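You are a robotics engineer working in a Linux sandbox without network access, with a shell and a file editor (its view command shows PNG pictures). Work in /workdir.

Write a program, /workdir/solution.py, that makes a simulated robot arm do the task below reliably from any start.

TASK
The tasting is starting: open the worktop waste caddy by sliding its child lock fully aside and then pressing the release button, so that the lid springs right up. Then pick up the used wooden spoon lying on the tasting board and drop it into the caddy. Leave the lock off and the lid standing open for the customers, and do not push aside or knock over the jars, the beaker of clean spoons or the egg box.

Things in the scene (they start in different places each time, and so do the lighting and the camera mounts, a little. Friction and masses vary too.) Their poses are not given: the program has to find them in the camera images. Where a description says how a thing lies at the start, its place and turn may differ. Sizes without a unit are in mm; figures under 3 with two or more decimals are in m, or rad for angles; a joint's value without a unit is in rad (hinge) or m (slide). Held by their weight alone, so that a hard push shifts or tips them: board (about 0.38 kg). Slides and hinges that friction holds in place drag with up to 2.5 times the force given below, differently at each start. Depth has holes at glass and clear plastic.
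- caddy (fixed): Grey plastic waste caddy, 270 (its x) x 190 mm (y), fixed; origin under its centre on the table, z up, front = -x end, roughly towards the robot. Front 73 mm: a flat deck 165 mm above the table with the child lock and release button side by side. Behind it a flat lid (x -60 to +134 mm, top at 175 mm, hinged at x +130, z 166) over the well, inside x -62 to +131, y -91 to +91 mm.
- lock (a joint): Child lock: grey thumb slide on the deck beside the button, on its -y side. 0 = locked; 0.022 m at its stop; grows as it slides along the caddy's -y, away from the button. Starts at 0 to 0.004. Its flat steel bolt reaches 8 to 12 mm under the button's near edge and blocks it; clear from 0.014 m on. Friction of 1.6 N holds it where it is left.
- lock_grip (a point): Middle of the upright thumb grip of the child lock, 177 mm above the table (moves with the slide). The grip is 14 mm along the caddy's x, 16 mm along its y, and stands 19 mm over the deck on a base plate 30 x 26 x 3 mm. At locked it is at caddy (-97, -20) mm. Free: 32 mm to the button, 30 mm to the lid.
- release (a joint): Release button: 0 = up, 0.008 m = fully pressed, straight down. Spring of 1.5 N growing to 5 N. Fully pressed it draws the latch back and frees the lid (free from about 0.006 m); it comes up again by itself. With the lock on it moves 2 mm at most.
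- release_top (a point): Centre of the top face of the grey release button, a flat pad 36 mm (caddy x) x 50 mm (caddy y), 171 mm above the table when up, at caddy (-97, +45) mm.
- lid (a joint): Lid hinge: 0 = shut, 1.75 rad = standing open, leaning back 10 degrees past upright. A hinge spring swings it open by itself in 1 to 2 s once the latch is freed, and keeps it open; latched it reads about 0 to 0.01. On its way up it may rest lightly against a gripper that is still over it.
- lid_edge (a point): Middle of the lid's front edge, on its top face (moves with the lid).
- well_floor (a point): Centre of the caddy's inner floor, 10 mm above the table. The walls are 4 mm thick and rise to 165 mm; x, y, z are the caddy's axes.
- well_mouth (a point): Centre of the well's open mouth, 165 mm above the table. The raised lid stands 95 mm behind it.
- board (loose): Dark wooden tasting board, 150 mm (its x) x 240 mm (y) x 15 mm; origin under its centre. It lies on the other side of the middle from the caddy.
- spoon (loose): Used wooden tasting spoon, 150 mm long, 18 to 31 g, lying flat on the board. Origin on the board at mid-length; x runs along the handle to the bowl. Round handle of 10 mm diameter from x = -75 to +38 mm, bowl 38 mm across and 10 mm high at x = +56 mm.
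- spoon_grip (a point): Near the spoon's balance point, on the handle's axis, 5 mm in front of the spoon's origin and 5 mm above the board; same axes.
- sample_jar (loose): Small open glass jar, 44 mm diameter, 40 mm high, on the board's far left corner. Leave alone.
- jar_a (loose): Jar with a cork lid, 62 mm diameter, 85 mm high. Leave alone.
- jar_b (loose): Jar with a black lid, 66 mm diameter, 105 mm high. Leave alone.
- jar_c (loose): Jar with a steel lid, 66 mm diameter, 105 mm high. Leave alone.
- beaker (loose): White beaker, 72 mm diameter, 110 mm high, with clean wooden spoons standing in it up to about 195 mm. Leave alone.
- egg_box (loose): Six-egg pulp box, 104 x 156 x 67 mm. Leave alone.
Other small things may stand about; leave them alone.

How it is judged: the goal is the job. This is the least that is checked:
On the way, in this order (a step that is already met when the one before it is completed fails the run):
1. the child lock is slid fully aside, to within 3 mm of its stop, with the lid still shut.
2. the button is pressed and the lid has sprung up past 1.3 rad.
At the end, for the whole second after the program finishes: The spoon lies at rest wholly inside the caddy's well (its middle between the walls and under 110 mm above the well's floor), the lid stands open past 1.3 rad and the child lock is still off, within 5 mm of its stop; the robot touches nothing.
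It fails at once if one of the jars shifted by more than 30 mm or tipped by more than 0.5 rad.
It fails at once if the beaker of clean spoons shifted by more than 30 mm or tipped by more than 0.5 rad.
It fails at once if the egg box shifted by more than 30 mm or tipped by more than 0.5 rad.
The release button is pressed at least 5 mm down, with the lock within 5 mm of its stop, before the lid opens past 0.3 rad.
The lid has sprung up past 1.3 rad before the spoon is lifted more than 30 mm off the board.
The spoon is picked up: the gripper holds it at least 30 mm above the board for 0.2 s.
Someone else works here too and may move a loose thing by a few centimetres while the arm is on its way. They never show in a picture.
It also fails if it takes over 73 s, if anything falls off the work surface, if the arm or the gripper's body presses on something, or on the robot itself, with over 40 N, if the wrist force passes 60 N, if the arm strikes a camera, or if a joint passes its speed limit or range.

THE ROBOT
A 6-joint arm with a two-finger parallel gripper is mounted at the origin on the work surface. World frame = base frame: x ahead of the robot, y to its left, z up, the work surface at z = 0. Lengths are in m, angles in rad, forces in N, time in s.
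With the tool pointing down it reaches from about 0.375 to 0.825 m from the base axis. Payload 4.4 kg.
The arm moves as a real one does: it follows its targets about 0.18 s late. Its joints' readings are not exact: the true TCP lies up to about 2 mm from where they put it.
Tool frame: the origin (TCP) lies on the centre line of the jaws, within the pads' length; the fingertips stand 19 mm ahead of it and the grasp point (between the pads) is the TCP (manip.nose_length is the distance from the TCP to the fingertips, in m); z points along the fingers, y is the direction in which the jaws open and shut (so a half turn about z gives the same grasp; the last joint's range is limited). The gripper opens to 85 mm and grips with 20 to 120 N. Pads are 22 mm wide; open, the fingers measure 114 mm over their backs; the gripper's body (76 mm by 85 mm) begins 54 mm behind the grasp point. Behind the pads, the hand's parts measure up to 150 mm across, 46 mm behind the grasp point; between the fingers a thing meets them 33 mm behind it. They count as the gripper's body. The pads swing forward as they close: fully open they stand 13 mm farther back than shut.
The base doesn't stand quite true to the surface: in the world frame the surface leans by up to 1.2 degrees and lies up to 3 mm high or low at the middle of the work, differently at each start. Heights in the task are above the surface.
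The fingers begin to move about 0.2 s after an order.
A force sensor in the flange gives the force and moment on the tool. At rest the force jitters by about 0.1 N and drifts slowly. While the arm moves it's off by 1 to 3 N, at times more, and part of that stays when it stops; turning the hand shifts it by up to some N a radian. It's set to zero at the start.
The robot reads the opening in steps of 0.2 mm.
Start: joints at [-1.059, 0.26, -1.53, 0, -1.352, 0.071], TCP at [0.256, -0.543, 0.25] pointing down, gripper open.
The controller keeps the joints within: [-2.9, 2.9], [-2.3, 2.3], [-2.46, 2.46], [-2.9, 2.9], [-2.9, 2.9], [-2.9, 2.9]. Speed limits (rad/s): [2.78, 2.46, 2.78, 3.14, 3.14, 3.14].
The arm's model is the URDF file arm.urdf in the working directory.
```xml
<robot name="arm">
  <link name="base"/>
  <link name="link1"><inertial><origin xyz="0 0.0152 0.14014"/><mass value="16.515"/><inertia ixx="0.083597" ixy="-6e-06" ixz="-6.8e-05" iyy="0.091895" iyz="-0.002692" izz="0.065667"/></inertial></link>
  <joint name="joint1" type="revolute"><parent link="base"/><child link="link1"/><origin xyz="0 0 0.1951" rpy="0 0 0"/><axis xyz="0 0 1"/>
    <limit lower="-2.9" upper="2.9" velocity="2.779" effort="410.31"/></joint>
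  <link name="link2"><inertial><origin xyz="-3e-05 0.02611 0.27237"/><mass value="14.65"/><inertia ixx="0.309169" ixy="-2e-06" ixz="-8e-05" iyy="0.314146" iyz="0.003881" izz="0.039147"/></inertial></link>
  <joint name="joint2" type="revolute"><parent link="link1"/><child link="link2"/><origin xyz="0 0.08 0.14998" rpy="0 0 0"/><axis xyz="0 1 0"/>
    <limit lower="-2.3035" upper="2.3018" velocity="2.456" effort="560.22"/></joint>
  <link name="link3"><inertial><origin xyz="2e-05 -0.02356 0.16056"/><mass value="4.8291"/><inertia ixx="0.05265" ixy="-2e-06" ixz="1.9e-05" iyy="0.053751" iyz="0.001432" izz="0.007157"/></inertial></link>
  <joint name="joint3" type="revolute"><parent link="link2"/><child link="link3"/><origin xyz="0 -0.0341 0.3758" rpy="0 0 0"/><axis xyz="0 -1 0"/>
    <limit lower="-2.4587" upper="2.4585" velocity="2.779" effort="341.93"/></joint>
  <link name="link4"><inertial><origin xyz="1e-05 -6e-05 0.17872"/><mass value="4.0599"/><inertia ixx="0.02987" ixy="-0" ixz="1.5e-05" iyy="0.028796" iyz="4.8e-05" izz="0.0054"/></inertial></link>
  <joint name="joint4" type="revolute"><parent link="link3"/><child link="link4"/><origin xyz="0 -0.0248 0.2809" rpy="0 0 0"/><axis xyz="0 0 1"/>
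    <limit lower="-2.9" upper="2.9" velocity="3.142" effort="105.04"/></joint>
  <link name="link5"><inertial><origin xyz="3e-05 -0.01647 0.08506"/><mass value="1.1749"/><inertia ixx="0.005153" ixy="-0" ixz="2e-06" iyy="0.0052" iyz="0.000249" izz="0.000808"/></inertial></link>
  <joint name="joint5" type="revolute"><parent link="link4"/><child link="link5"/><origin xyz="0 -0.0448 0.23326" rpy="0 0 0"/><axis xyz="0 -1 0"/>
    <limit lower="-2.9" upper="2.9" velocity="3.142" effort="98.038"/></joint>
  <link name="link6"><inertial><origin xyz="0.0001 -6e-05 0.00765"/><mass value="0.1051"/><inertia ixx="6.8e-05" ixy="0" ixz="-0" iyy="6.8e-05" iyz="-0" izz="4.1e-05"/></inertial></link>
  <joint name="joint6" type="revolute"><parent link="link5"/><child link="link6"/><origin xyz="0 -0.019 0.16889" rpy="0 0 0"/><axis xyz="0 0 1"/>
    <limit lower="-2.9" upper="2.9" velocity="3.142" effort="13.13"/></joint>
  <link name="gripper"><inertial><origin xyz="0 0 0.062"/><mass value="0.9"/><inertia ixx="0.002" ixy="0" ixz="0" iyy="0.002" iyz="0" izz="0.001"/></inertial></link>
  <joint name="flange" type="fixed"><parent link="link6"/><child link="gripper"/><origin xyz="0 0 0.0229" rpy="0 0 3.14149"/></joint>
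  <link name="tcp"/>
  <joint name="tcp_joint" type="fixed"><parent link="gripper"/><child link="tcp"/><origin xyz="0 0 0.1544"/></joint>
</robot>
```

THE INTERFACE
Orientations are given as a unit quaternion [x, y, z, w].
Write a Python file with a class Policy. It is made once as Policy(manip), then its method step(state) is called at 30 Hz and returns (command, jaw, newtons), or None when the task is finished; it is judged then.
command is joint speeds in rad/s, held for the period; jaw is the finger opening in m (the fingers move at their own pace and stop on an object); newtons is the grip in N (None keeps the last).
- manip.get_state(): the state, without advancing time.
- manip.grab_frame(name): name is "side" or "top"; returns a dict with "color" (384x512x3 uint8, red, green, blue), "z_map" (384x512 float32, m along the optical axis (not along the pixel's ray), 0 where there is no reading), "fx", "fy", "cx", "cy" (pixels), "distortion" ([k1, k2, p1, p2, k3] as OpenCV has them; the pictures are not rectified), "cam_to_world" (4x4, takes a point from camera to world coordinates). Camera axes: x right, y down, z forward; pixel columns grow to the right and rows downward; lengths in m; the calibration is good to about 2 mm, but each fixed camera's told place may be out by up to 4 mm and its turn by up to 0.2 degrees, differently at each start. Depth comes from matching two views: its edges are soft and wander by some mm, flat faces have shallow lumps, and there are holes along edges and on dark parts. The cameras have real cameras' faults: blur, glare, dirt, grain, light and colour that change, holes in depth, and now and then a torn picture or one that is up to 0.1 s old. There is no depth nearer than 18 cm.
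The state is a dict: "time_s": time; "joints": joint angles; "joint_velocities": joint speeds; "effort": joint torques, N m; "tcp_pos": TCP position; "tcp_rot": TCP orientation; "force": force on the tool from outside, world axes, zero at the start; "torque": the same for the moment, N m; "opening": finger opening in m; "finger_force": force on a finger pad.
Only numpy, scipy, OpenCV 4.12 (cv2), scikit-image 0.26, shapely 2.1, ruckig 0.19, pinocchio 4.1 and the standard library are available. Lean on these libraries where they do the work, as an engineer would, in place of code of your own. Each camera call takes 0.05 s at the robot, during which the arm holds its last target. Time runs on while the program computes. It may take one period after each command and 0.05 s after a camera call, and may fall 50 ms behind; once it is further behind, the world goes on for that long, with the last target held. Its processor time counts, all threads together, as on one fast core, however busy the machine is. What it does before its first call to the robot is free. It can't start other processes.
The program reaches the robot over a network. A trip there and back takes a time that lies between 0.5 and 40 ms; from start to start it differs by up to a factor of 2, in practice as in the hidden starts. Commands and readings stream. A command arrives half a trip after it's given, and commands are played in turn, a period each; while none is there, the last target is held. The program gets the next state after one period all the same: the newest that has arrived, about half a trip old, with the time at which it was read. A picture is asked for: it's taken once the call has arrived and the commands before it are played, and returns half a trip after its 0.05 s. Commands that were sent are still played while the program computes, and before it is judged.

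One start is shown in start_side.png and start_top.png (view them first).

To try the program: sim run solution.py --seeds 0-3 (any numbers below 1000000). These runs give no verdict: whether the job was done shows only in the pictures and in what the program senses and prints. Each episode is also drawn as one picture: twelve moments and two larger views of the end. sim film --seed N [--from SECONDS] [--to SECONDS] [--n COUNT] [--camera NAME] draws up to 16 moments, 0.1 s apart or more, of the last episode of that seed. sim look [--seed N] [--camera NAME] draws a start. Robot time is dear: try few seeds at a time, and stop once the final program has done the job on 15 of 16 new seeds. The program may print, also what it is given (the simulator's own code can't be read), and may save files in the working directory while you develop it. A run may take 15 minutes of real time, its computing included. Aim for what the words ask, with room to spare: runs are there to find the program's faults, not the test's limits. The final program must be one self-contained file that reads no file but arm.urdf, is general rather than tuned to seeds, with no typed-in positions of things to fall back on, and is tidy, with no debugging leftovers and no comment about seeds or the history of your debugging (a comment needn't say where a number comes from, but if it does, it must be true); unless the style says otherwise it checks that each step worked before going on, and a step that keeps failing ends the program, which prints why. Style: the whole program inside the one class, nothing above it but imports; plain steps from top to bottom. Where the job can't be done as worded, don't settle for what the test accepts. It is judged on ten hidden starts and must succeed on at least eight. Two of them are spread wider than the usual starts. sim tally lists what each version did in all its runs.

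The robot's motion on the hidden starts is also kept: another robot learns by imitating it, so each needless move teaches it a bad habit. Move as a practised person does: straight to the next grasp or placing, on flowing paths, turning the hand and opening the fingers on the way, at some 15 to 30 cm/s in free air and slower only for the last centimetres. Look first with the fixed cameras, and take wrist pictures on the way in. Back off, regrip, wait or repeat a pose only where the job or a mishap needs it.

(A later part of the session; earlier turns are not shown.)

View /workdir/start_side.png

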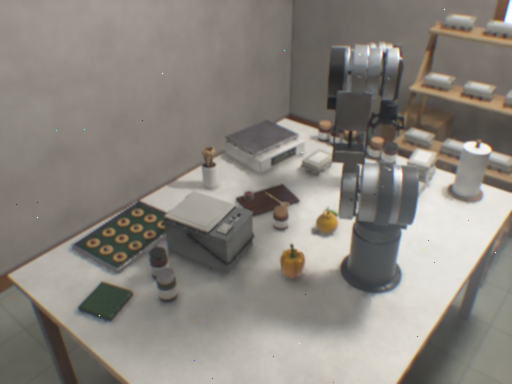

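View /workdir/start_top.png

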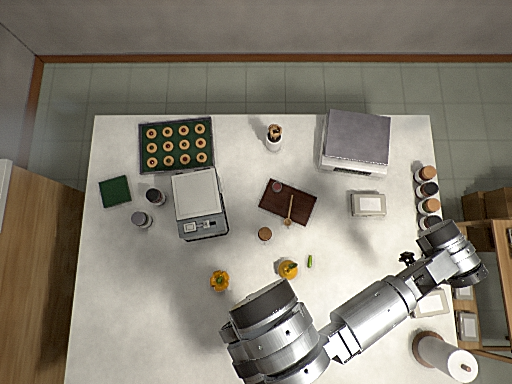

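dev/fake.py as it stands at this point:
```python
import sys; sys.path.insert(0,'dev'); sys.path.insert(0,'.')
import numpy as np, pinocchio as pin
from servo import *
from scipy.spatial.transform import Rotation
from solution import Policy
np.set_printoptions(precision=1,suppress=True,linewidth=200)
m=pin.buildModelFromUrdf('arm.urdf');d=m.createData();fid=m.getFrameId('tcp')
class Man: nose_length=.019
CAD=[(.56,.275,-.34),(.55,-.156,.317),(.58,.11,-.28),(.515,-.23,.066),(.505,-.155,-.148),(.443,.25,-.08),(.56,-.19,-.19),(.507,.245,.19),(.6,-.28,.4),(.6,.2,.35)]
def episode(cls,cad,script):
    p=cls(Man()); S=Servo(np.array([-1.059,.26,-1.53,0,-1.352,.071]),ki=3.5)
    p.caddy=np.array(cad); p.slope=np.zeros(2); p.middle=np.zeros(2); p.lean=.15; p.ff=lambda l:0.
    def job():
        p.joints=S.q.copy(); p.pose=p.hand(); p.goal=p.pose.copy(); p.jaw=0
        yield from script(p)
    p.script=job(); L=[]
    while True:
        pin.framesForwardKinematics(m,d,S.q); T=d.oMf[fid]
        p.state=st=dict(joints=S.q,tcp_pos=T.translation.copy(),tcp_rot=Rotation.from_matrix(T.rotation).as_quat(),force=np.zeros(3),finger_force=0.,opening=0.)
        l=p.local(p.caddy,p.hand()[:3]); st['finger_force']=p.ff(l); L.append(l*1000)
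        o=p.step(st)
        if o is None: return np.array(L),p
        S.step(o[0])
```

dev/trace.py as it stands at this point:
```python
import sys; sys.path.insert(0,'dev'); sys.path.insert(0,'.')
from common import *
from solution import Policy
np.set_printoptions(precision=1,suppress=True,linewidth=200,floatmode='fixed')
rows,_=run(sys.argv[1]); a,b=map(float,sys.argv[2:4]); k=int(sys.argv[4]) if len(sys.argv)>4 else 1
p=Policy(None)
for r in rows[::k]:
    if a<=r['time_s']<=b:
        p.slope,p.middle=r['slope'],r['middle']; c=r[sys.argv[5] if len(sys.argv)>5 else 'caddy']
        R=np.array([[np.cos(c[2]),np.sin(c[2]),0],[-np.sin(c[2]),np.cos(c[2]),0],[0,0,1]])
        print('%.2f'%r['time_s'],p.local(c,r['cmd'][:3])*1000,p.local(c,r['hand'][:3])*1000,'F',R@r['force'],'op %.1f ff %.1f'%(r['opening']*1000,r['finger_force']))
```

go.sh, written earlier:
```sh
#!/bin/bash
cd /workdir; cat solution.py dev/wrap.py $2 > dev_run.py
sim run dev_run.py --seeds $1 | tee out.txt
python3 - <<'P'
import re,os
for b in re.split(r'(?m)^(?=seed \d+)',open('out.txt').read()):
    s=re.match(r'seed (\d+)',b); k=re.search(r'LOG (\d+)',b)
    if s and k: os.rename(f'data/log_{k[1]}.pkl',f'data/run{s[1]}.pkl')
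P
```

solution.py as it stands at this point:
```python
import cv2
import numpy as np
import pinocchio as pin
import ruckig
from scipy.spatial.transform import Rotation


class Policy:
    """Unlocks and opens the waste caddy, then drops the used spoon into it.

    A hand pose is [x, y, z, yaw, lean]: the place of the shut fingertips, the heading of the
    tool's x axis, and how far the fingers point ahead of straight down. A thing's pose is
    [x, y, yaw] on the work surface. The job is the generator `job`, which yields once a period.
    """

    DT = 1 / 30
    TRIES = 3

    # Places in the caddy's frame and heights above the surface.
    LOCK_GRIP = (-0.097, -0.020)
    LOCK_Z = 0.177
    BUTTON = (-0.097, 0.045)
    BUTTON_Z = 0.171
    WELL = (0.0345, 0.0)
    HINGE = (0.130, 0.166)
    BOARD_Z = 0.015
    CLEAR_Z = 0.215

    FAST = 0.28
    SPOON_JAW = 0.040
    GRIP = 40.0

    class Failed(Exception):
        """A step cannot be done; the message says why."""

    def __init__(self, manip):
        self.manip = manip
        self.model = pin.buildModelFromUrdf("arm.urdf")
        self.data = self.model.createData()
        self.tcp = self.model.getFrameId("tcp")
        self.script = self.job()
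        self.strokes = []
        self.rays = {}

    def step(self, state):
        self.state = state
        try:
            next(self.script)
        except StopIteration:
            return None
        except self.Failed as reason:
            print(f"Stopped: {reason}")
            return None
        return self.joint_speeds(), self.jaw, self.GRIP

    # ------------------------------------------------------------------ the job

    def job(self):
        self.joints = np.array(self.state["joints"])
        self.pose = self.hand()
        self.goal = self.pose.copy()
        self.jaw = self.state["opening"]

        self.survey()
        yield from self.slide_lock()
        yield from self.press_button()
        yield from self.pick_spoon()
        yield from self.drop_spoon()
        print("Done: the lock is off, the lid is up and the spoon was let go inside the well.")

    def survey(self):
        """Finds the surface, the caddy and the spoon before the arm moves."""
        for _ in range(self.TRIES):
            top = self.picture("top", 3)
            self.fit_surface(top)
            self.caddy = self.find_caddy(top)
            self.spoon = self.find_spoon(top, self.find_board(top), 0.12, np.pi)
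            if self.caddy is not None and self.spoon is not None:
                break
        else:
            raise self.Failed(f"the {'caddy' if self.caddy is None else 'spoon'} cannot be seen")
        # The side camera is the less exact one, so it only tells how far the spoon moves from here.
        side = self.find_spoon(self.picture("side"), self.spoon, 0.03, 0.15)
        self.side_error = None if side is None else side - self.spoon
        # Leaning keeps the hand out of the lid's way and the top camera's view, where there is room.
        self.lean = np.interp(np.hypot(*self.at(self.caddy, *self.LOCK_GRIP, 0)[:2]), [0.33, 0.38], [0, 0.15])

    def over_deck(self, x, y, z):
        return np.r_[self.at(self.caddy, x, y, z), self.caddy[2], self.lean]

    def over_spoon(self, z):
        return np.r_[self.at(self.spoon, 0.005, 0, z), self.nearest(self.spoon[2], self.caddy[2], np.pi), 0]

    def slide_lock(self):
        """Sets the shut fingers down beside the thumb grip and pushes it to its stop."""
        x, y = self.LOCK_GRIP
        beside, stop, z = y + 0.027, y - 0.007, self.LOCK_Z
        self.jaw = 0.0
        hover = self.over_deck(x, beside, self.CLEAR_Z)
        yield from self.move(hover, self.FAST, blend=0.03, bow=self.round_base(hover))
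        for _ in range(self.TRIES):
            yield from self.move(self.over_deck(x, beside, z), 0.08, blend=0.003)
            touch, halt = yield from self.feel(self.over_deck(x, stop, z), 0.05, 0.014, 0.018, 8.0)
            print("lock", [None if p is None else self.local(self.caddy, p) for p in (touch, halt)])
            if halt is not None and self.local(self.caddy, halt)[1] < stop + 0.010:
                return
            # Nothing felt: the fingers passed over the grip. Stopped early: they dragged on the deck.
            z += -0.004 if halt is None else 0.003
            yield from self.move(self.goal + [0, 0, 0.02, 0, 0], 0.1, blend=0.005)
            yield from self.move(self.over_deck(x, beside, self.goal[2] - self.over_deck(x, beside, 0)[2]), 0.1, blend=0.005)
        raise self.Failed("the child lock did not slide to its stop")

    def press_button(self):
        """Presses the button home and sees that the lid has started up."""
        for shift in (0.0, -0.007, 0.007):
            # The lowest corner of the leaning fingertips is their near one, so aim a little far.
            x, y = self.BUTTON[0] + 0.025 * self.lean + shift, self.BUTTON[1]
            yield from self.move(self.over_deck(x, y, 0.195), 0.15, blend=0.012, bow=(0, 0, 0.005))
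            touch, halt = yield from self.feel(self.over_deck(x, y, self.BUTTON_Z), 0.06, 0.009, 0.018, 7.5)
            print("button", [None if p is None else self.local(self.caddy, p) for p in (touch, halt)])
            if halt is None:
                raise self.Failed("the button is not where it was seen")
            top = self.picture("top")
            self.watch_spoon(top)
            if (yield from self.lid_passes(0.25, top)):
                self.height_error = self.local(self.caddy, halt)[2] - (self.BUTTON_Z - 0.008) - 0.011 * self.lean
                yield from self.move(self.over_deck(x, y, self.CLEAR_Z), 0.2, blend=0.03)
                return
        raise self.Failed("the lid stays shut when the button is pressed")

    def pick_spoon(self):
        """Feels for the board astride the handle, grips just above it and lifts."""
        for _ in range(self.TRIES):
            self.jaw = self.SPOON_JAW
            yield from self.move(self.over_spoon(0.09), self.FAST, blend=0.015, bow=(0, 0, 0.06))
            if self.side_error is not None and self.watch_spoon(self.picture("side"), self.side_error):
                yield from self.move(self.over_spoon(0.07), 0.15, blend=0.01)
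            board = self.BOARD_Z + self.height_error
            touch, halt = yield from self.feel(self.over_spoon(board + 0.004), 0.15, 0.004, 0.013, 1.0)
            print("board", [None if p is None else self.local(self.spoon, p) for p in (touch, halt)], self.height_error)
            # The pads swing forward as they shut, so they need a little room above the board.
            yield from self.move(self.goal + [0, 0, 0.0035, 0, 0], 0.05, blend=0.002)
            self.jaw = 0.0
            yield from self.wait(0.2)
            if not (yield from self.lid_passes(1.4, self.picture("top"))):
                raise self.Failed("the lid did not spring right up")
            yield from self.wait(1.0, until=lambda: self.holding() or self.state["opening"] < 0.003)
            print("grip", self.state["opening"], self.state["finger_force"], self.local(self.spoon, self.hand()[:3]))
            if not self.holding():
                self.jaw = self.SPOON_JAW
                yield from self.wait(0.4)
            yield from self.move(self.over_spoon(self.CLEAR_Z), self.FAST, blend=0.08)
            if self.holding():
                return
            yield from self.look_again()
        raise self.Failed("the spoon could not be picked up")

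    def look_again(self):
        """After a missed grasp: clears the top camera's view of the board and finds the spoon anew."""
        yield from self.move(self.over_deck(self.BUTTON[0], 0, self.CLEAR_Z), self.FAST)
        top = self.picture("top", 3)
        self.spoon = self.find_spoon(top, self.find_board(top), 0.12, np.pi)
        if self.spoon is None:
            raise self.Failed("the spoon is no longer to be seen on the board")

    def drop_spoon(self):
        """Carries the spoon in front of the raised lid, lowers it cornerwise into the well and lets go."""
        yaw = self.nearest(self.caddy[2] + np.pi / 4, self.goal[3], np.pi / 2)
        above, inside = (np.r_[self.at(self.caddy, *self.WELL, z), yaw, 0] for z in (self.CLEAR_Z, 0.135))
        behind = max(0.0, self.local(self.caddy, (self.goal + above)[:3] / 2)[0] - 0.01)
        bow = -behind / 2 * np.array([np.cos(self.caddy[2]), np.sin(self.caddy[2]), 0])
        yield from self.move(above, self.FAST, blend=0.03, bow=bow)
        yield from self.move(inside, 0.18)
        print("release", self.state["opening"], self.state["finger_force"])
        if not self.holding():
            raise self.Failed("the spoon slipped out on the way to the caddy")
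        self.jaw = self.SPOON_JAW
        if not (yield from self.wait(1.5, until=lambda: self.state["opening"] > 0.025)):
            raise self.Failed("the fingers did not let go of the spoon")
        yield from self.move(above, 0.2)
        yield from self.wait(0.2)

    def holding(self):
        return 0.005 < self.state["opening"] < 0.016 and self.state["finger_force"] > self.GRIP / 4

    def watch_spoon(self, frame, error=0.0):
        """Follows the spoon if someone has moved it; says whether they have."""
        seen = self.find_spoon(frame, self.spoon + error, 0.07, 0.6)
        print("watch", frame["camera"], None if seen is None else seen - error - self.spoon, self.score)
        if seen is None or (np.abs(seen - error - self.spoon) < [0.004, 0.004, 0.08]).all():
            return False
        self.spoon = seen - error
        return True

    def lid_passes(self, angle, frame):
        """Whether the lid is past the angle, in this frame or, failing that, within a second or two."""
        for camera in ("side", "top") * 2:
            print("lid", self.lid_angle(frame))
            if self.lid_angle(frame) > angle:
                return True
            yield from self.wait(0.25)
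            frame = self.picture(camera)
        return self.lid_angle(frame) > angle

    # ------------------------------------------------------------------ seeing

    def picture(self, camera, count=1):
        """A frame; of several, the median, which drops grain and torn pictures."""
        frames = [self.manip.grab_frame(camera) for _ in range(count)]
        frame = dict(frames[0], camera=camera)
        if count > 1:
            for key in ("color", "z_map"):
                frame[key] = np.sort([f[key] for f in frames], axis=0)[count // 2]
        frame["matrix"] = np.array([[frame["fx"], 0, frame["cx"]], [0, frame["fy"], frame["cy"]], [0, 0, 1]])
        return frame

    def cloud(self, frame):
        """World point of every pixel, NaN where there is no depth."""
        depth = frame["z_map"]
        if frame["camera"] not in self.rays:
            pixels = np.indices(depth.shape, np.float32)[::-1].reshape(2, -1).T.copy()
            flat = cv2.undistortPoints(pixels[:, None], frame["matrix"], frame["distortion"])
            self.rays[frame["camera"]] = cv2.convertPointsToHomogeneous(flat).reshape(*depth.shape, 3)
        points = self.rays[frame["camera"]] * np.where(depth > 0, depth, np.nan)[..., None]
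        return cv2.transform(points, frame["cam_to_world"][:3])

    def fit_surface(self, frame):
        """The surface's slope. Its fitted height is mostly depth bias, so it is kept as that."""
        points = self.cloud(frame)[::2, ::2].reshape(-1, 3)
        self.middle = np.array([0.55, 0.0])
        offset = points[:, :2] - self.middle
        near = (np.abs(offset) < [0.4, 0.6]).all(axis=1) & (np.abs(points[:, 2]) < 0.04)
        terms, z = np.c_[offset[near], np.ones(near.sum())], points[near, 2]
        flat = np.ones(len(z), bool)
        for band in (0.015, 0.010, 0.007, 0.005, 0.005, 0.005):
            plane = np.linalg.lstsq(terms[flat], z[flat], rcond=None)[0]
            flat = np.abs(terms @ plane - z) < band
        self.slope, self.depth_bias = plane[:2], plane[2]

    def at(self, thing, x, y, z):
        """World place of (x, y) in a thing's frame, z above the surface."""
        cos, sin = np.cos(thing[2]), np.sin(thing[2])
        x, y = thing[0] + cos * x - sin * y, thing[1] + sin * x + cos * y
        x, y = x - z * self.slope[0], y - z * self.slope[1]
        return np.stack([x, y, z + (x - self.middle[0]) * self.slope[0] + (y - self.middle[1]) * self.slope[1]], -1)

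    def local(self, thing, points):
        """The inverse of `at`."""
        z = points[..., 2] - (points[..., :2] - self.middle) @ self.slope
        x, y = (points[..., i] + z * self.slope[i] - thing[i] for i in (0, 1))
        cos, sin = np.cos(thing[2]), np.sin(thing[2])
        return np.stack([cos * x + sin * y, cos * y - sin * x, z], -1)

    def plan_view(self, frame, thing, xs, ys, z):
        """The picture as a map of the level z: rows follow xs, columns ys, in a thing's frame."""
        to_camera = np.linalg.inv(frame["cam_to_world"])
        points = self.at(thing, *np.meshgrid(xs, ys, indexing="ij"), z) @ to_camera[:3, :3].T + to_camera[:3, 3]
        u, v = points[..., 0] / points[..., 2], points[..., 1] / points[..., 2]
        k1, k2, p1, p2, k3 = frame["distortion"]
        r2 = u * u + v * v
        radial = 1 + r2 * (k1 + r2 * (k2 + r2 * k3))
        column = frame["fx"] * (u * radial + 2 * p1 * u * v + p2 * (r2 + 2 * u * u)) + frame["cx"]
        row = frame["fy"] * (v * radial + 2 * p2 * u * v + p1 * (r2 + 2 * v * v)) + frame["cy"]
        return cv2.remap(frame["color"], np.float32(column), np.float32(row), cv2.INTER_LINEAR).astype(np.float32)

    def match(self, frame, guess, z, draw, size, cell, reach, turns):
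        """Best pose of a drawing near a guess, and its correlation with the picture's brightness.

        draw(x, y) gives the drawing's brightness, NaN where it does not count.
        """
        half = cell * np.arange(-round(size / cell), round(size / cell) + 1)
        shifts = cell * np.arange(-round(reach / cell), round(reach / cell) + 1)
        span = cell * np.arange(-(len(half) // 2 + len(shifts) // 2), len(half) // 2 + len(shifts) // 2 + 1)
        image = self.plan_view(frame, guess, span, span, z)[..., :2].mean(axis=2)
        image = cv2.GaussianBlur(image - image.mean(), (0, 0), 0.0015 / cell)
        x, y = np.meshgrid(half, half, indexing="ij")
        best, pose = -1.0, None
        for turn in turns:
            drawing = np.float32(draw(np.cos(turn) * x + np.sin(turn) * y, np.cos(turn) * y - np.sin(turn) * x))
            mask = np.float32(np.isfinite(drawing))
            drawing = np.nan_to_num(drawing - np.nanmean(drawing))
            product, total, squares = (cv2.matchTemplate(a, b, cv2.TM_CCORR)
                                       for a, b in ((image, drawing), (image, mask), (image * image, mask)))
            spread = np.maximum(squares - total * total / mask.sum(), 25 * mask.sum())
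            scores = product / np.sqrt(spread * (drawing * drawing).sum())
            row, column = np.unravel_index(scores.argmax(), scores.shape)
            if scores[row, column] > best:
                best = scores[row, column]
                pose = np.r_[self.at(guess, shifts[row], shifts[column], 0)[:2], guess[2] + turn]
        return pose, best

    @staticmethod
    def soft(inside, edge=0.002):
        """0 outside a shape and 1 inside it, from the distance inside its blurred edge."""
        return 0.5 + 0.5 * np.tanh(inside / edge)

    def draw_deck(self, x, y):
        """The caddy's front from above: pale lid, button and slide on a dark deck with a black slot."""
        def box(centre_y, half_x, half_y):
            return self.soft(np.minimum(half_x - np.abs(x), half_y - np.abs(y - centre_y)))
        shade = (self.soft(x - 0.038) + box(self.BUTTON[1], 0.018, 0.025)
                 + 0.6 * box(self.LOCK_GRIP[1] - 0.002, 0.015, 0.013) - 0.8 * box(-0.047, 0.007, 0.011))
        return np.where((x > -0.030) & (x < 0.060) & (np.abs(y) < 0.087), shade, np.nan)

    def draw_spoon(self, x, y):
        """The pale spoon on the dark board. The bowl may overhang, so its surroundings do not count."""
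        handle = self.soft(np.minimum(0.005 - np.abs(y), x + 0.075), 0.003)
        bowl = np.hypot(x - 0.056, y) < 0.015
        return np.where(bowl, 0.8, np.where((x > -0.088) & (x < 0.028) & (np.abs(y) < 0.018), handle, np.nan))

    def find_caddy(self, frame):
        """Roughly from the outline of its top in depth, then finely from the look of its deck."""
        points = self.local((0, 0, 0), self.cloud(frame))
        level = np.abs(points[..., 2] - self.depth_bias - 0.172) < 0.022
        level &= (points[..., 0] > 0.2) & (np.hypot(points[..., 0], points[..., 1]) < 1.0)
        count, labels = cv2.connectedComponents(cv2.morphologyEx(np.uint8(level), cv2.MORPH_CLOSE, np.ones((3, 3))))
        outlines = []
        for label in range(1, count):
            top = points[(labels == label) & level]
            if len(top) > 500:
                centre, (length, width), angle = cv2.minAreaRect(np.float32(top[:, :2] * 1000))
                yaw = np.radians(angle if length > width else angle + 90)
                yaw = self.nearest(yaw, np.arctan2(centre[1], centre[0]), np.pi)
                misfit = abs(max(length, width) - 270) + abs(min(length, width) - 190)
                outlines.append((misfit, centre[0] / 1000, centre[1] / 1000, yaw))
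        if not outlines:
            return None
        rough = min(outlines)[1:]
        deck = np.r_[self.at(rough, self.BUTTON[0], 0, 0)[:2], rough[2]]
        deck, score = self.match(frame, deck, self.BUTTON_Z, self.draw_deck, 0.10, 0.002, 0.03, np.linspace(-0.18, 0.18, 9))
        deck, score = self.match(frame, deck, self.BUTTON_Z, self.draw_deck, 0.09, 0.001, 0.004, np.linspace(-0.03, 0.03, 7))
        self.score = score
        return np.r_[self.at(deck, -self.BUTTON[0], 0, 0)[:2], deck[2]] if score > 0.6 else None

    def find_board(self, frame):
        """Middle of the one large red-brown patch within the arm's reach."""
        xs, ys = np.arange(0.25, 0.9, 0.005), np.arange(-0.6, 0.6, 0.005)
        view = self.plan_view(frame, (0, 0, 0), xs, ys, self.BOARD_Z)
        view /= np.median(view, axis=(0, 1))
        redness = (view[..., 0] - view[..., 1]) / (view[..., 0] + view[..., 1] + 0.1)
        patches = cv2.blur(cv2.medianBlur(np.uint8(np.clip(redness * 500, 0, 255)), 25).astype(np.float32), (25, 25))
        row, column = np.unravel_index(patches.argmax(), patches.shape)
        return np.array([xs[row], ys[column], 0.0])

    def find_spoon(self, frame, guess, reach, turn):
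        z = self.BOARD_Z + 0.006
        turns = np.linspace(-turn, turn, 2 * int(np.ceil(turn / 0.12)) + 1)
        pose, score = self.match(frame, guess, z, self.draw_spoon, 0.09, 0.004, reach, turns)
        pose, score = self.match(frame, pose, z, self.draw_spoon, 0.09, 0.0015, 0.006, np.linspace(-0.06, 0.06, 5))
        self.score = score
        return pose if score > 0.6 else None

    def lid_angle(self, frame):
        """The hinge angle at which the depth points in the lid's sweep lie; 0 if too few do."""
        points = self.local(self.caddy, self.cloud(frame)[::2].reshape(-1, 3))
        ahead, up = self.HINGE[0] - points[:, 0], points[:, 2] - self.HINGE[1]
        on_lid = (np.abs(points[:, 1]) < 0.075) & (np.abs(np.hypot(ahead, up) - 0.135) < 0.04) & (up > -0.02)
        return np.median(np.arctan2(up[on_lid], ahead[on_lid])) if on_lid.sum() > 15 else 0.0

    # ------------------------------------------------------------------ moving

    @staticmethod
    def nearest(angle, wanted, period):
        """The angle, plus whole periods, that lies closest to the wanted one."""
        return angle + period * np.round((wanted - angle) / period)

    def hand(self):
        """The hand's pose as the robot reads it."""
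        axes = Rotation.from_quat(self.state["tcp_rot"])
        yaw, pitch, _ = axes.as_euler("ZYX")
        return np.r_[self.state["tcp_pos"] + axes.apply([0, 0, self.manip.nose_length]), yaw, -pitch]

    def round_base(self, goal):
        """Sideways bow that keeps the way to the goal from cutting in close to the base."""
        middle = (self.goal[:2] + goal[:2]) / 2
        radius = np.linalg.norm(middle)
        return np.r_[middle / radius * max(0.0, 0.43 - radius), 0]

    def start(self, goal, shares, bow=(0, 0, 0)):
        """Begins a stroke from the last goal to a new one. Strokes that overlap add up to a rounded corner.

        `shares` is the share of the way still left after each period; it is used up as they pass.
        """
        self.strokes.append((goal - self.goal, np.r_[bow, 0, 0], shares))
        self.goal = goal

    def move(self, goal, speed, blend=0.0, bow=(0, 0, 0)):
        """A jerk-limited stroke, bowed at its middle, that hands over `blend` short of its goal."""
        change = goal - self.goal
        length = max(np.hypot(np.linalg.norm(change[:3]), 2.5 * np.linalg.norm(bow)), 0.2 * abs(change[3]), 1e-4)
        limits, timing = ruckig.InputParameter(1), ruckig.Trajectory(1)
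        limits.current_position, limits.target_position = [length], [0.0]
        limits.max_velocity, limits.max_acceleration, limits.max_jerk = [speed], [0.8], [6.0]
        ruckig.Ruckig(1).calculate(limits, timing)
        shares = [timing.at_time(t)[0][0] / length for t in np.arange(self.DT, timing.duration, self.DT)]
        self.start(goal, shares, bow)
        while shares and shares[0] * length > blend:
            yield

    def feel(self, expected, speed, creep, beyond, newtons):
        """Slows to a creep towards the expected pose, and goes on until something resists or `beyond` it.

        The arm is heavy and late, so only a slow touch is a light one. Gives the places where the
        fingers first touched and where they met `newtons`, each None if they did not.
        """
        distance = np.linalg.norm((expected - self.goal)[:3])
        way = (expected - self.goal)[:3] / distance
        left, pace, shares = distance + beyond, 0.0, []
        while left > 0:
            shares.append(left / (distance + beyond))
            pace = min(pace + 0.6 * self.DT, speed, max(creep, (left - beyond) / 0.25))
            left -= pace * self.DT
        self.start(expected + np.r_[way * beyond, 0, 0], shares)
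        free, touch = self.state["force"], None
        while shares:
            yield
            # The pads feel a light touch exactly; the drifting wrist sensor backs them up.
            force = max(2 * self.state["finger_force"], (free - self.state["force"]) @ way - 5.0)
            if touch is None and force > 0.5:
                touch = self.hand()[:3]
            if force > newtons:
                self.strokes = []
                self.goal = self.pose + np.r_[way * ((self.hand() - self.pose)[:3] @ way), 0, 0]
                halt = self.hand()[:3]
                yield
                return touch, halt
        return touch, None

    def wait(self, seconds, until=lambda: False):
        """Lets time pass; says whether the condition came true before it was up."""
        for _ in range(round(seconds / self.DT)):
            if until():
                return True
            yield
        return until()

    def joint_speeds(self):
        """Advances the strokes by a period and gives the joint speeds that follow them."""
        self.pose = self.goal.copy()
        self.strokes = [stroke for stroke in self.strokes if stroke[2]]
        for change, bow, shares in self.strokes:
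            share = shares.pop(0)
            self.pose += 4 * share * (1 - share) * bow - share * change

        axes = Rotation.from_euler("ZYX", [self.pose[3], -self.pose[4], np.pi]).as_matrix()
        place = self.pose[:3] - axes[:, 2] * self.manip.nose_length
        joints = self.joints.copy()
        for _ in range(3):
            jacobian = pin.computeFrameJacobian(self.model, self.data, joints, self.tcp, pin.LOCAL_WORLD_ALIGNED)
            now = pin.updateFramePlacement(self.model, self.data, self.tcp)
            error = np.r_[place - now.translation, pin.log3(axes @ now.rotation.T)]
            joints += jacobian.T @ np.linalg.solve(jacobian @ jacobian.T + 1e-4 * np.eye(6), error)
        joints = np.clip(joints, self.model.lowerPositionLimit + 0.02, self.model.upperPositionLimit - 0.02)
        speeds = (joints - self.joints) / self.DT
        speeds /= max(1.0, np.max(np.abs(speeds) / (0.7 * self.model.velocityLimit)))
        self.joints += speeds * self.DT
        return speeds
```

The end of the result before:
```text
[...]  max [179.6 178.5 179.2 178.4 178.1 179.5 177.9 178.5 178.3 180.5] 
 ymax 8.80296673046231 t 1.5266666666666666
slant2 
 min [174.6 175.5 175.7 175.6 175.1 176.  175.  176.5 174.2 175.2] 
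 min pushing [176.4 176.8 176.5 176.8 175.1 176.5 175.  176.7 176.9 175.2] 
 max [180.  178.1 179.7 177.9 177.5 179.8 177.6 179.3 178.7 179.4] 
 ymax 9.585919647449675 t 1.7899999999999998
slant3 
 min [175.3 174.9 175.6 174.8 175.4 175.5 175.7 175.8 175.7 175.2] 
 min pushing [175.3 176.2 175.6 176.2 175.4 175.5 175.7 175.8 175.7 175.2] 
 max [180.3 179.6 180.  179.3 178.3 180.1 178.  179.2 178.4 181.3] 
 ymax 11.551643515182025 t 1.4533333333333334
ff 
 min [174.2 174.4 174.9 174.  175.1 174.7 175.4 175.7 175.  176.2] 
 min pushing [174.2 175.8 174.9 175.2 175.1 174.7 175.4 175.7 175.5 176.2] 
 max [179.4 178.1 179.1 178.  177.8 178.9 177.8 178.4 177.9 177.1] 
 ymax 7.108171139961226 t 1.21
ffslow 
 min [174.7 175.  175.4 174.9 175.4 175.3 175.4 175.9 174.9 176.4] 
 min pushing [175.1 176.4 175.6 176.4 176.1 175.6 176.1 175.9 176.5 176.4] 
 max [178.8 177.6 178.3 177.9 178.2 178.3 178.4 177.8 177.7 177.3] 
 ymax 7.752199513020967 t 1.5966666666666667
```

```bash
cd /workdir; cat > dev/t2.py <<'E'
from fake import *
SP=[(.535,-.1,0.3),(.46,.334,0),(.587,-.247,-.3),(.40,.1,0),(.68,.25,0),(.72,-.25,0)]
def mk(jump,speed,rest,marks):
    def sc(p):
        g=lambda z: np.r_[p.at(p.caddy,0,0,z),p.caddy[2],0]
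        yield from p.move(g(.22),.28); yield from p.move(g(.09),.28,blend=.015)
        p.ff=lambda l: 6. if l[2]<.015 else 0.
        touch,halt=yield from p.feel(g(.019),.15,.004,.013,1.)
        base=p.goal.copy(); z0=halt[2]-.0003
        p.goal=p.goal+[0,0,jump,0,0]
        n=int(.008/speed*30); p.start(p.goal+[0,0,.008,0,0],list(np.linspace(1,0,n)))
        k=0
        while p.hand()[2]<z0+.0002 or k<4: k+=1; yield
        p.strokes=[]; p.goal=base+[0,0,rest,0,0]; marks.append(k)
        yield from p.wait(.7)
    return sc
for a in [(.003,.015,.003),(.004,.012,.003),(.004,.02,.003),(.003,.025,.003),(.005,.012,.0035),(.005,.005,.004),(.006,.005,.003),(.004,.015,.004)]:
    print(a)
    for c in SP:
        mk_=[]; L,p=episode(Policy,c,mk(*a,mk_)); print('   ',mk_,L[-21::3,2]-L[:,2].min())
E
python3 dev/t2.py
```

```text
(0.003, 0.015, 0.003)
    [11] [1.5 3.9 4.5 4.5 4.5 4.5 4.5]
    [11] [1.3 3.6 4.3 4.3 4.3 4.3 4.3]
    [12] [1.5 4.  4.6 4.6 4.6 4.6 4.6]
    [9] [1.  3.1 3.9 3.9 3.9 3.9 3.9]
    [13] [1.6 4.2 4.7 4.7 4.7 4.7 4.7]
    [13] [1.2 3.6 4.2 4.2 4.2 4.2 4.2]
(0.004, 0.012, 0.003)
    [10] [1.2 3.4 4.  4.  4.  4.  4. ]
    [10] [1.  3.1 3.8 3.8 3.8 3.8 3.8]
    [11] [1.2 3.4 4.  4.  4.  4.  4. ]
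    [8] [0.9 2.7 3.5 3.5 3.5 3.5 3.5]
    [12] [1.2 3.4 4.  4.  4.  4.  4. ]
    [12] [0.9 2.9 3.5 3.5 3.5 3.5 3.5]
(0.004, 0.02, 0.003)
    [9] [1.3 4.  4.7 4.7 4.7 4.7 4.7]
    [9] [1.2 3.8 4.4 4.4 4.4 4.4 4.4]
    [10] [1.5 4.4 5.  5.  5.  5.  5. ]
    [8] [1.4 4.  4.7 4.7 4.7 4.7 4.7]
    [10] [0.9 3.3 3.9 3.9 3.9 3.9 3.9]
    [11] [1.4 4.2 4.7 4.7 4.7 4.7 4.7]
(0.003, 0.025, 0.003)
    [9] [1.3 4.3 4.9 4.9 4.9 4.9 4.9]
    [9] [1.2 4.  4.7 4.7 4.7 4.7 4.7]
    [10] [1.6 4.7 5.3 5.3 5.3 5.3 5.3]
    [8] [1.3 4.1 4.8 4.8 4.8 4.8 4.8]
    [10] [1.  3.7 4.2 4.2 4.2 4.2 4.2]
    [11] [1.6 4.5 5.  5.  5.  5.  5. ]
(0.005, 0.012, 0.0035)
    [9] [1.3 3.7 4.4 4.4 4.4 4.4 4.4]
    [9] [1.1 3.4 4.2 4.2 4.2 4.2 4.2]
    [10] [1.3 3.8 4.5 4.5 4.5 4.5 4.5]
    [7] [0.9 2.9 3.8 3.9 3.9 3.9 3.9]
    [11] [1.4 3.8 4.5 4.5 4.5 4.5 4.5]
    [11] [1.  3.3 4.  4.  4.  4.  4. ]
(0.005, 0.005, 0.004)
    [10] [1.2 3.2 4.2 4.3 4.3 4.3 4.3]
    [10] [1.  2.9 4.  4.2 4.2 4.2 4.2]
    [11] [1.  3.  4.1 4.2 4.2 4.2 4.2]
    [8] [1.1 2.9 4.  4.2 4.2 4.2 4.2]
    [12] [0.9 2.7 3.8 4.  4.  4.  4. ]
    [13] [1.1 3.1 4.1 4.2 4.2 4.2 4.2]
(0.006, 0.005, 0.003)
    [8] [0.8 2.6 3.2 3.2 3.2 3.2 3.2]
    [9] [1.2 3.2 3.7 3.7 3.7 3.7 3.7]
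    [10] [1.3 3.4 3.9 3.9 3.9 3.9 3.9]
    [7] [1.2 3.1 3.6 3.6 3.6 3.6 3.6]
    [11] [1.2 3.2 3.7 3.7 3.7 3.7 3.7]
    [11] [0.9 2.7 3.3 3.3 3.3 3.3 3.3]
(0.004, 0.015, 0.004)
    [9] [0.9 3.1 4.2 4.3 4.3 4.3 4.3]
    [10] [1.4 4.  4.9 4.9 4.9 4.9 4.9]
    [10] [0.9 3.2 4.3 4.3 4.3 4.3 4.3]
    [8] [1.1 3.3 4.5 4.5 4.5 4.5 4.5]
    [11] [1.  3.3 4.3 4.4 4.4 4.4 4.4]
    [12] [1.4 4.  4.9 4.9 4.9 4.9 4.9]
```

```bash
cd /workdir; cat > dev/edit.py <<'PY'
s=open('solution.py').read()
def rep(a,b):
    global s
    assert s.count(a)==1,a
    s=s.replace(a,b)
rep("LOCK_Z = 0.177","LOCK_Z = 0.176")
rep("y + 0.027, y - 0.007","y + 0.029, y - 0.008")
rep('''            yield from self.move(self.over_deck(x, beside, z), 0.08, blend=0.003)
            touch, halt = yield from self.feel(self.over_deck(x, stop, z), 0.05, 0.014, 0.018, 8.0)
''','''            # Joint friction makes the hand sag as it turns from descending to pushing, so it starts high.
            yield from self.move(self.over_deck(x, beside, z + 0.004), 0.08, blend=0.002)
            touch, halt = yield from self.feel(self.over_deck(x, stop, z), 0.032, 0.016, 0.016, 12.0)
''')
rep("0.06, 0.009, 0.018, 7.5)","0.06, 0.009, 0.018, 12.0)")
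rep("self.over_spoon(board + 0.004), 0.15, 0.004, 0.013, 1.0)","self.over_spoon(board + 0.001), 0.15, 0.0055, 0.011, 1.0)")
rep('''            # The pads swing forward as they shut, so they need a little room above the board.
            yield from self.move(self.goal + [0, 0, 0.0035, 0, 0], 0.05, blend=0.002)
            self.jaw = 0.0
            yield from self.wait(0.2)
''','''            yield from self.ease_up()
            self.jaw = 0.0
            yield from self.wait(0.2)
''')
rep('''    def look_again(self):''','''    def ease_up(self):
        """Rises 3 mm, the room that the pads need to swing forward as they shut.

        The joints stick under so small a step, so the target leads until they have broken away.
        """
        base, low = self.goal, self.hand()[2]
        self.goal = base + [0, 0, 0.0065, 0, 0]
        if not (yield from self.wait(1.5, until=lambda: self.hand()[2] > low + 0.0002)):
            raise self.Failed("the fingers did not come free of the board")
        self.goal = base + [0, 0, 0.003, 0, 0]

    def look_again(self):''')
open('solution.py','w').write(s)
PY
python3 dev/edit.py; dev/go.sh 0-1
```

```text
seed 0: ran (18.39 s, 0.12 s of it while the program computed)
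  peaks (forces smoothed over 0.04 s; joint_speed as a share of its limit): {'wrist_N': 24.56, 'joint_speed': 0.31}
  printed:
    LOG 1799227006566095
    lock [array([-0.0968, -0.0086,  0.1797]), array([-0.0962, -0.0262,  0.1775])]
    button [array([-0.0929,  0.0457,  0.1744]), array([-0.093 ,  0.0453,  0.1668])]
    watch top [0. 0. 0.] 0.9495687
    lid 1.0621201644087064
    watch side [-0.0014 -0.0005  0.    ] 0.8881165
    board [array([0.0045, 0.0004, 0.0175]), array([0.0045, 0.0004, 0.0175])] 0.0021142092850468383
    lid 1.7366998049702165
    grip 0.007913 38.97516131401062 [0.0048 0.0002 0.0199]
    release 0.007913 38.986292481422424
    Done: the lock is off, the lid is up and the spoon was let go inside the well.
seed 1: ran (18.18 s, 0.12 s of it while the program computed)
  peaks (forces smoothed over 0.04 s; joint_speed as a share of its limit): {'wrist_N': 42.21, 'joint_speed': 0.27}
  printed:
    LOG 1799227006566324
    lock [array([-0.0969, -0.0106,  0.178 ]), array([-0.0967, -0.03  ,  0.1764])]
    button [array([-0.0938,  0.0449,  0.1738]), array([-0.0928,  0.0443,  0.1656])]
    watch top [0. 0. 0.] 0.9720644
    lid 1.0278605594912398
    watch side [0. 0. 0.] 0.9503791
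    board [array([ 0.0046, -0.0004,  0.0127]), array([ 0.0046, -0.0004,  0.0127])] 0.0009388398890285826
    lid 1.7403576963712974
    grip 0.007913 39.00112330913544 [ 0.0047 -0.0003  0.0152]
    release 0.007913 38.98913025856018
    Done: the lock is off, the lid is up and the spoon was let go inside the well.
seed 0 drawn, picture: /workdir/pics/film_18_0.png
seed 1 drawn, picture: /workdir/pics/film_18_1.png
2 run
```

View /workdir/pics/film_18_1.png

```bash
cd /workdir; python3 dev/trace.py 1 5.7 7 2; echo; python3 dev/trace.py 1 11.2 19 2 spoon | cut -c1-110
```

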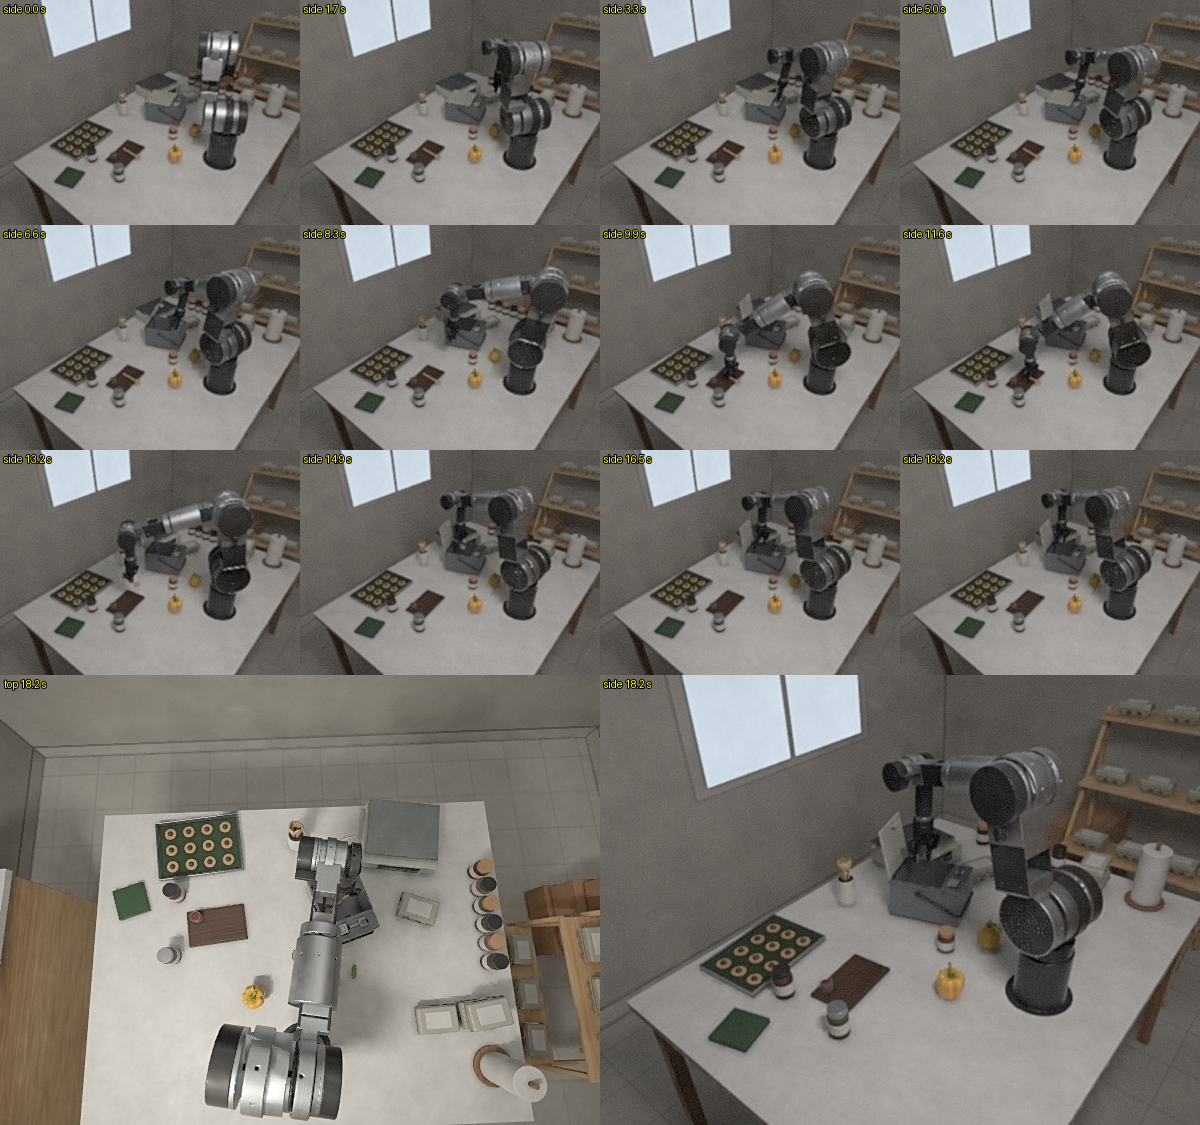

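```text
5.72 [-93.2  45.0 170.2] [-93.4  44.5 172.4] F [0.2 5.8 3.2] op -0.0 ff 1.1
5.79 [-93.2  45.0 169.6] [-93.3  44.4 172.0] F [0.1 5.5 3.2] op -0.0 ff 1.2
5.86 [-93.2  45.0 169.0] [-93.2  44.3 171.7] F [0.2 5.5 3.3] op -0.0 ff 1.3
5.92 [-93.2  45.0 168.4] [-93.1  44.2 171.4] F [-0.2  6.5  3.2] op -0.0 ff 1.3
5.99 [-93.2  45.0 167.8] [-93.1  44.2 171.0] F [-1.1  6.4  3.8] op -0.0 ff 1.4
6.06 [-93.2  45.0 167.2] [-93.0  44.2 170.5] F [-0.6  5.1  4.1] op -0.0 ff 1.5
6.12 [-93.2  45.0 166.6] [-92.9  44.3 169.7] F [-0.8  3.7  4.0] op 0.0 ff 1.7
6.19 [-93.2  45.0 166.0] [-92.8  44.3 168.9] F [-1.1  2.8  4.2] op 0.0 ff 1.9
6.26 [-93.2  45.0 165.4] [-92.8  44.4 168.0] F [1.3 5.6 7.6] op -0.0 ff 3.8
6.33 [-93.2  45.0 164.8] [-92.8  44.4 167.2] F [1.6 4.5 4.4] op 0.0 ff 2.1
6.39 [-93.2  45.0 164.2] [-92.9  44.4 166.6] F [1.6 4.5 5.3] op -0.0 ff 2.2
6.46 [-93.2  45.0 163.6] [-92.9  44.4 166.0] F [2.2 4.8 5.2] op -0.0 ff 2.4
6.53 [-93.2  45.0 165.6] [-92.8  44.3 165.6] F [ 2.2  5.1 14.1] op -0.0 ff 6.8
6.64 [-93.2  45.0 165.9] [-92.8  44.3 165.4] F [ 0.1  7.6 22.1] op -0.0 ff 10.7
6.71 [-93.2  45.0 168.0] [-92.8  44.3 165.4] F [ 0.1  7.7 22.1] op -0.0 ff 10.7
6.78 [-93.2  45.0 173.3] [-92.8  44.3 165.4] F [ 0.3  7.5 22.2] op -0.0 ff 10.7
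6.84 [-93.2  45.0 181.7] [-92.8  44.3 165.4] F [-0.1  7.5 22.0] op -0.0 ff 10.7
6.91 [-93.2  45.3 191.8] [-93.1  44.6 165.5] F [13.2 -1.5 18.2] op 0.0 ff 9.2
6.97 [-92.5  47.1 202.0] [-95.4  46.4 166.7] F [4.9 2.7 4.4] op 0.0 ff 2.1

11.23 [ 5.0  0.0 12.0] [ 4.6 -0.3 13.6] F [-1.6 -3.5  0.2] op 40.0 ff 0.0
11.30 [ 5.0 -0.0 11.6] [ 4.6 -0.4 13.3] F [-1.6 -3.6 -0.3] op 40.0 ff 0.0
11.37 [ 5.0 -0.0 11.3] [ 4.6 -0.4 12.9] F [-2.2 -3.7  0.2] op 40.0 ff 0.0
11.43 [ 5.1 -0.0 19.2] [ 4.6 -0.3 12.6] F [-0.8 -2.9 10.5] op 40.0 ff 5.3
11.50 [ 5.1 -0.0 19.2] [ 4.6 -0.3 12.5] F [-1.4 -2.8 18.3] op 40.0 ff 9.0
11.57 [ 5.1 -0.0 19.2] [ 4.6 -0.3 12.5] F [-1.4 -2.7 18.0] op 40.0 ff 9.1
11.63 [ 5.1 -0.0 19.2] [ 4.5 -0.4 12.7] F [-0.3 -2.5  3.9] op 40.0 ff 1.9
11.70 [ 5.0 -0.0 15.7] [ 4.7 -0.3 13.2] F [-1.4 -3.3 -0.6] op 40.0 ff 0.0
11.77 [ 5.0 -0.0 15.7] [ 5.3  0.2 13.9] F [-1.8 -3.8 -0.3] op 40.0 ff 0.0
11.83 [ 5.0 -0.0 15.7] [ 5.1  0.1 14.2] F [-1.4 -3.4 -0.0] op 40.0 ff 0.0
11.95 [ 5.0 -0.0 15.7] [ 5.0  0.0 14.5] F [-1.5 -3.1 -0.3] op 29.1 ff 0.0
12.02 [ 5.0 -0.0 15.7] [ 5.0 -0.1 14.7] F [-2.1 -3.0 -0.4] op 19.3 ff 0.0
12.08 [ 5.0 -0.0 15.7] [ 4.8 -0.2 15.0] F [-1.9 -3.0 -0.3] op 9.3 ff 9.7
12.15 [ 5.0 -0.0 16.0] [ 4.8 -0.2 15.4] F [-1.9 -3.6 -0.5] op 7.9 ff 39.0
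12.22 [ 5.0 -0.0 18.1] [ 5.0 -0.1 15.7] F [-1.9 -3.7 -0.4] op 7.9 ff 39.0
12.28 [ 5.0 -0.0 23.4] [ 5.0 -0.1 16.0] F [-1.7 -3.8 -0.3] op 7.9 ff 39.0
12.35 [ 5.0 -0.0 32.3] [ 5.4  0.3 16.6] F [-2.0 -3.2 -0.7] op 7.9 ff 39.0
12.42 [ 5.0 -0.0 44.8] [ 6.3  1.1 18.3] F [-1.3 -3.5  0.2] op 7.9 ff 39.0
12.48 [ 5.0 -0.0 60.6] [ 7.8  2.2 22.2] F [-0.8 -4.4 -0.6] op 7.9 ff 39.0
12.55 [ 5.0 -0.0 78.7] [ 9.6  3.6 29.3] F [-2.4 -3.6 -0.4] op 7.9 ff 39.0
12.62 [ 5.0 -0.0 97.4] [10.5  4.2 40.7] F [-2.2 -4.0 -0.6] op 7.9 ff 39.0
12.68 [  5.0  -0.0 116.1] [10.3  3.8 56.2] F [-0.9 -3.2 -0.1] op 7.9 ff 39.0
12.75 [  5.0  -0.0 134.7] [ 9.5  2.8 74.6] F [ 0.2 -2.2  0.5] op 7.9 ff 39.0
12.82 [  5.0   0.3 153.4] [ 8.6  1.7 94.2] F [-2.7 -3.8  0.0] op 7.9 ff 39.0
12.88 [  4.8   2.4 171.4] [  8.1   0.9 113.9] F [-2.6 -3.6 -0.3] op 7.9 ff 39.0
12.95 [  4.2   7.8 187.0] [  7.9   0.4 133.3] F [-2.5 -4.1  1.3] op 7.9 ff 39.0
13.02 [  3.2  16.7 199.2] [  8.1   0.3 151.8] F [-0.4 -3.3  0.3] op 7.9 ff 39.0
13.08 [  1.7  29.3 207.8] [  7.8   1.9 169.1] F [-1.0 -6.3 -0.2] op 7.9 ff 39.0
13.15 [ -0.4  45.2 212.8] [  6.9   6.5 184.3] F [-1.0 -5.9  1.7] op 7.9 ff 39.0
13.22 [ -2.9  63.3 214.7] [  5.4  14.7 196.6] F [-2.8 -3.7  0.9] op 7.9 ff 39.0
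13.28 [ -5.6  81.9 214.9] [  1.8  25.2 207.7] F [-2.5 -6.2  0.3] op 7.9 ff 39.0
13.35 [ -8.6 100.4 214.9] [ -2.6  38.6 216.2] F [-2.8 -4.4  0.5] op 7.9 ff 39.0
13.42 [-11.8 118.9 214.8] [ -6.0  55.4 220.5] F [-1.2 -3.5 -0.2] op 7.9 ff 39.0
13.48 [-15.2 137.3 214.8] [ -8.4  74.0 221.7] F [-0.1 -2.7  0.3] op 7.9 ff 39.0
13.55 [-18.8 155.6 214.8] [-10.7  93.1 221.6] F [-1.4 -4.5  0.7] op 7.9 ff 39.0
13.62 [-22.7 173.9 214.8] [-13.5 112.1 221.3] F [-0.5 -2.8 -0.7] op 7.9 ff 39.0
13.68 [-26.7 192.1 214.8] [-16.7 130.8 221.2] F [-2.2 -2.5 -0.9] op 7.9 ff 39.0
13.75 [-30.9 210.2 214.8] [-20.3 149.2 221.2] F [-3.4 -3.0  0.3] op 7.9 ff 39.0
13.82 [-35.3 228.3 214.8] [-24.1 167.6 221.2] F [-3.2 -1.6 -2.0] op 7.9 ff 39.0
13.88 [-40.0 246.3 214.8] [-28.1 185.9 221.2] F [-2.5 -1.5  0.2] op 7.9 ff 39.0
13.95 [-44.8 264.2 214.8] [-32.3 204.1 221.2] F [-0.4 -4.3 -0.3] op 7.9 ff 39.0
14.02 [-49.9 282.0 214.8] [-36.6 222.3 221.3] F [-1.9 -2.2 -1.1] op 7.9 ff 39.0
14.08 [-55.2 299.8 214.8] [-40.3 240.6 221.4] F [-3.4 -2.8  0.4] op 7.9 ff 39.0
14.15 [-60.6 317.6 214.8] [-43.2 259.0 220.7] F [-3.1 -2.9  0.4] op 7.9 ff 39.0
14.22 [-66.3 335.2 214.8] [-46.8 277.1 220.0] F [-1.0 -2.1  0.6] op 7.9 ff 39.0
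14.28 [-72.2 352.8 214.8] [-51.8 294.8 220.0] F [-0.2 -2.7  0.4] op 7.9 ff 39.0
14.35 [-78.3 370.3 214.8] [-57.6 312.3 220.3] F [-1.4 -3.0  0.6] op 7.9 ff 39.0
14.42 [-84.6 387.8 214.9] [-63.8 329.8 220.5] F [-0.9 -2.8 -1.4] op 7.9 ff 39.0
14.48 [-91.1 405.2 214.9] [-70.2 347.3 220.4] F [-0.1 -4.2 -1.6] op 7.9 ff 39.0
14.55 [-97.8 422.5 214.9] [-76.7 364.7 220.3] F [-0.6 -3.5 -0.6] op 7.9 ff 39.0
14.62 [-104.5  439.1  214.9] [-83.1 382.0 220.3] F [-1.2 -3.7 -0.4] op 7.9 ff 39.0
14.68 [-110.4  453.5  214.9] [-89.4 399.3 220.3] F [-1.8 -2.5 -0.3] op 7.9 ff 39.0
14.75 [-115.2  464.7  214.0] [-96.1 416.3 220.4] F [-2.1 -2.2 -1.4] op 7.9 ff 39.0
14.82 [-118.6  472.7  210.4] [-102.7  432.4  220.4] F [-1.6 -1.8 -0.3] op 7.9 ff 39.0
14.88 [-120.6  477.3  203.3] [-108.9  446.6  219.7] F [-2.2 -1.5  1.8] op 7.9 ff 39.0
14.95 [-121.4  479.1  193.0] [-113.9  458.2  217.8] F [-1.4 -0.8 -0.4] op 7.9 ff 39.0
15.02 [-121.5  479.3  181.2] [-116.2  466.7  213.3] F [-0.8 -0.5  1.0] op 7.9 ff 39.0
15.08 [-121.5  479.3  169.2] [-119.2  472.6  205.6] F [-1.2 -1.0  0.4] op 7.9 ff 39.0
15.15 [-121.5  479.3  157.4] [-123.1  476.1  197.0] F [-1.2 -0.8 -0.3] op 7.9 ff 39.0
15.22 [-121.5  479.3  147.1] [-125.4  477.7  187.0] F [-1.1 -1.9 -0.8] op 7.9 ff 39.0
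15.28 [-121.5  479.3  139.8] [-125.1  478.0  175.0] F [-1.2 -3.4 -0.3] op 7.9 ff 39.0
15.35 [-121.5  479.3  136.1] [-123.8  477.8  162.9] F [-2.6 -1.4  0.2] op 7.9 ff 39.0
15.42 [-121.5  479.3  135.0] [-122.5  477.8  152.0] F [-2.5 -1.4  0.8] op 7.9 ff 39.0
15.48 [-121.5  479.3  135.0] [-121.2  477.9  143.5] F [-1.2 -1.6 -0.2] op 7.9 ff 39.0
15.55 [-121.5  479.3  135.0] [-120.7  478.2  138.2] F [-0.7 -2.6 -1.0] op 7.9 ff 39.0
15.62 [-121.5  479.3  135.0] [-121.0  478.6  136.0] F [-0.8 -1.9 -1.0] op 7.9 ff 39.0
15.68 [-121.5  479.3  135.0] [-121.6  478.9  135.8] F [-1.2 -2.6 -0.4] op 7.9 ff 39.0
15.75 [-121.5  479.3  135.0] [-122.0  479.2  135.8] F [-0.7 -2.7 -0.3] op 16.4 ff 0.0
15.82 [-121.5  479.3  135.0] [-122.2  479.3  135.8] F [-1.1 -2.5 -0.5] op 26.2 ff 0.0
15.88 [-121.5  479.3  136.0] [-122.3  479.4  135.8] F [-0.6 -2.5  0.0] op 36.3 ff 0.0
15.95 [-121.5  479.3  139.6] [-122.3  479.4  135.8] F [-0.5 -2.4 -0.2] op 40.0 ff 0.0
16.02 [-121.5  479.3  146.7] [-122.3  479.4  135.8] F [-0.7 -2.5 -0.1] op 40.0 ff 0.0
16.08 [-121.5  479.3  157.2] [-122.3  479.4  135.8] F [-0.6 -2.2 -0.5] op 40.0 ff 0.0
16.15 [-121.5  479.3  170.0] [-120.6  479.2  136.6] F [-1.7 -2.1 -1.0] op 40.0 ff 0.0
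16.22 [-121.5  479.3  183.3] [-116.5  478.5  140.3] F [-0.1 -2.2 -1.5] op 40.0 ff 0.0
16.28 [-121.5  479.3  195.7] [-115.4  478.3  149.6] F [-1.2 -2.8 -2.1] op 40.0 ff 0.0
16.35 [-121.5  479.3  205.4] [-117.4  478.6  163.8] F [-0.3 -1.5 -0.8] op 40.0 ff 0.0
16.42 [-121.5  479.3  211.6] [-119.9  479.0  179.4] F [-1.2 -2.3  0.2] op 40.0 ff 0.0
16.48 [-121.5  479.3  214.4] [-121.7  479.3  193.6] F [-0.8 -1.6 -0.4] op 40.0 ff 0.0
16.55 [-121.5  479.3  215.0] [-122.6  479.5  204.8] F [-1.1 -1.8  0.1] op 40.0 ff 0.0
16.62 [-121.5  479.3  215.0] [-123.2  479.5  212.0] F [-2.0 -2.7  1.0] op 40.0 ff 0.0
16.68 [-121.5  479.3  215.0] [-123.1  479.5  215.2] F [-1.3 -1.9  1.3] op 40.0 ff 0.0
16.75 [-121.5  479.3  215.0] [-122.5  479.5  215.9] F [-0.8 -2.3  0.5] op 40.0 ff 0.0
```

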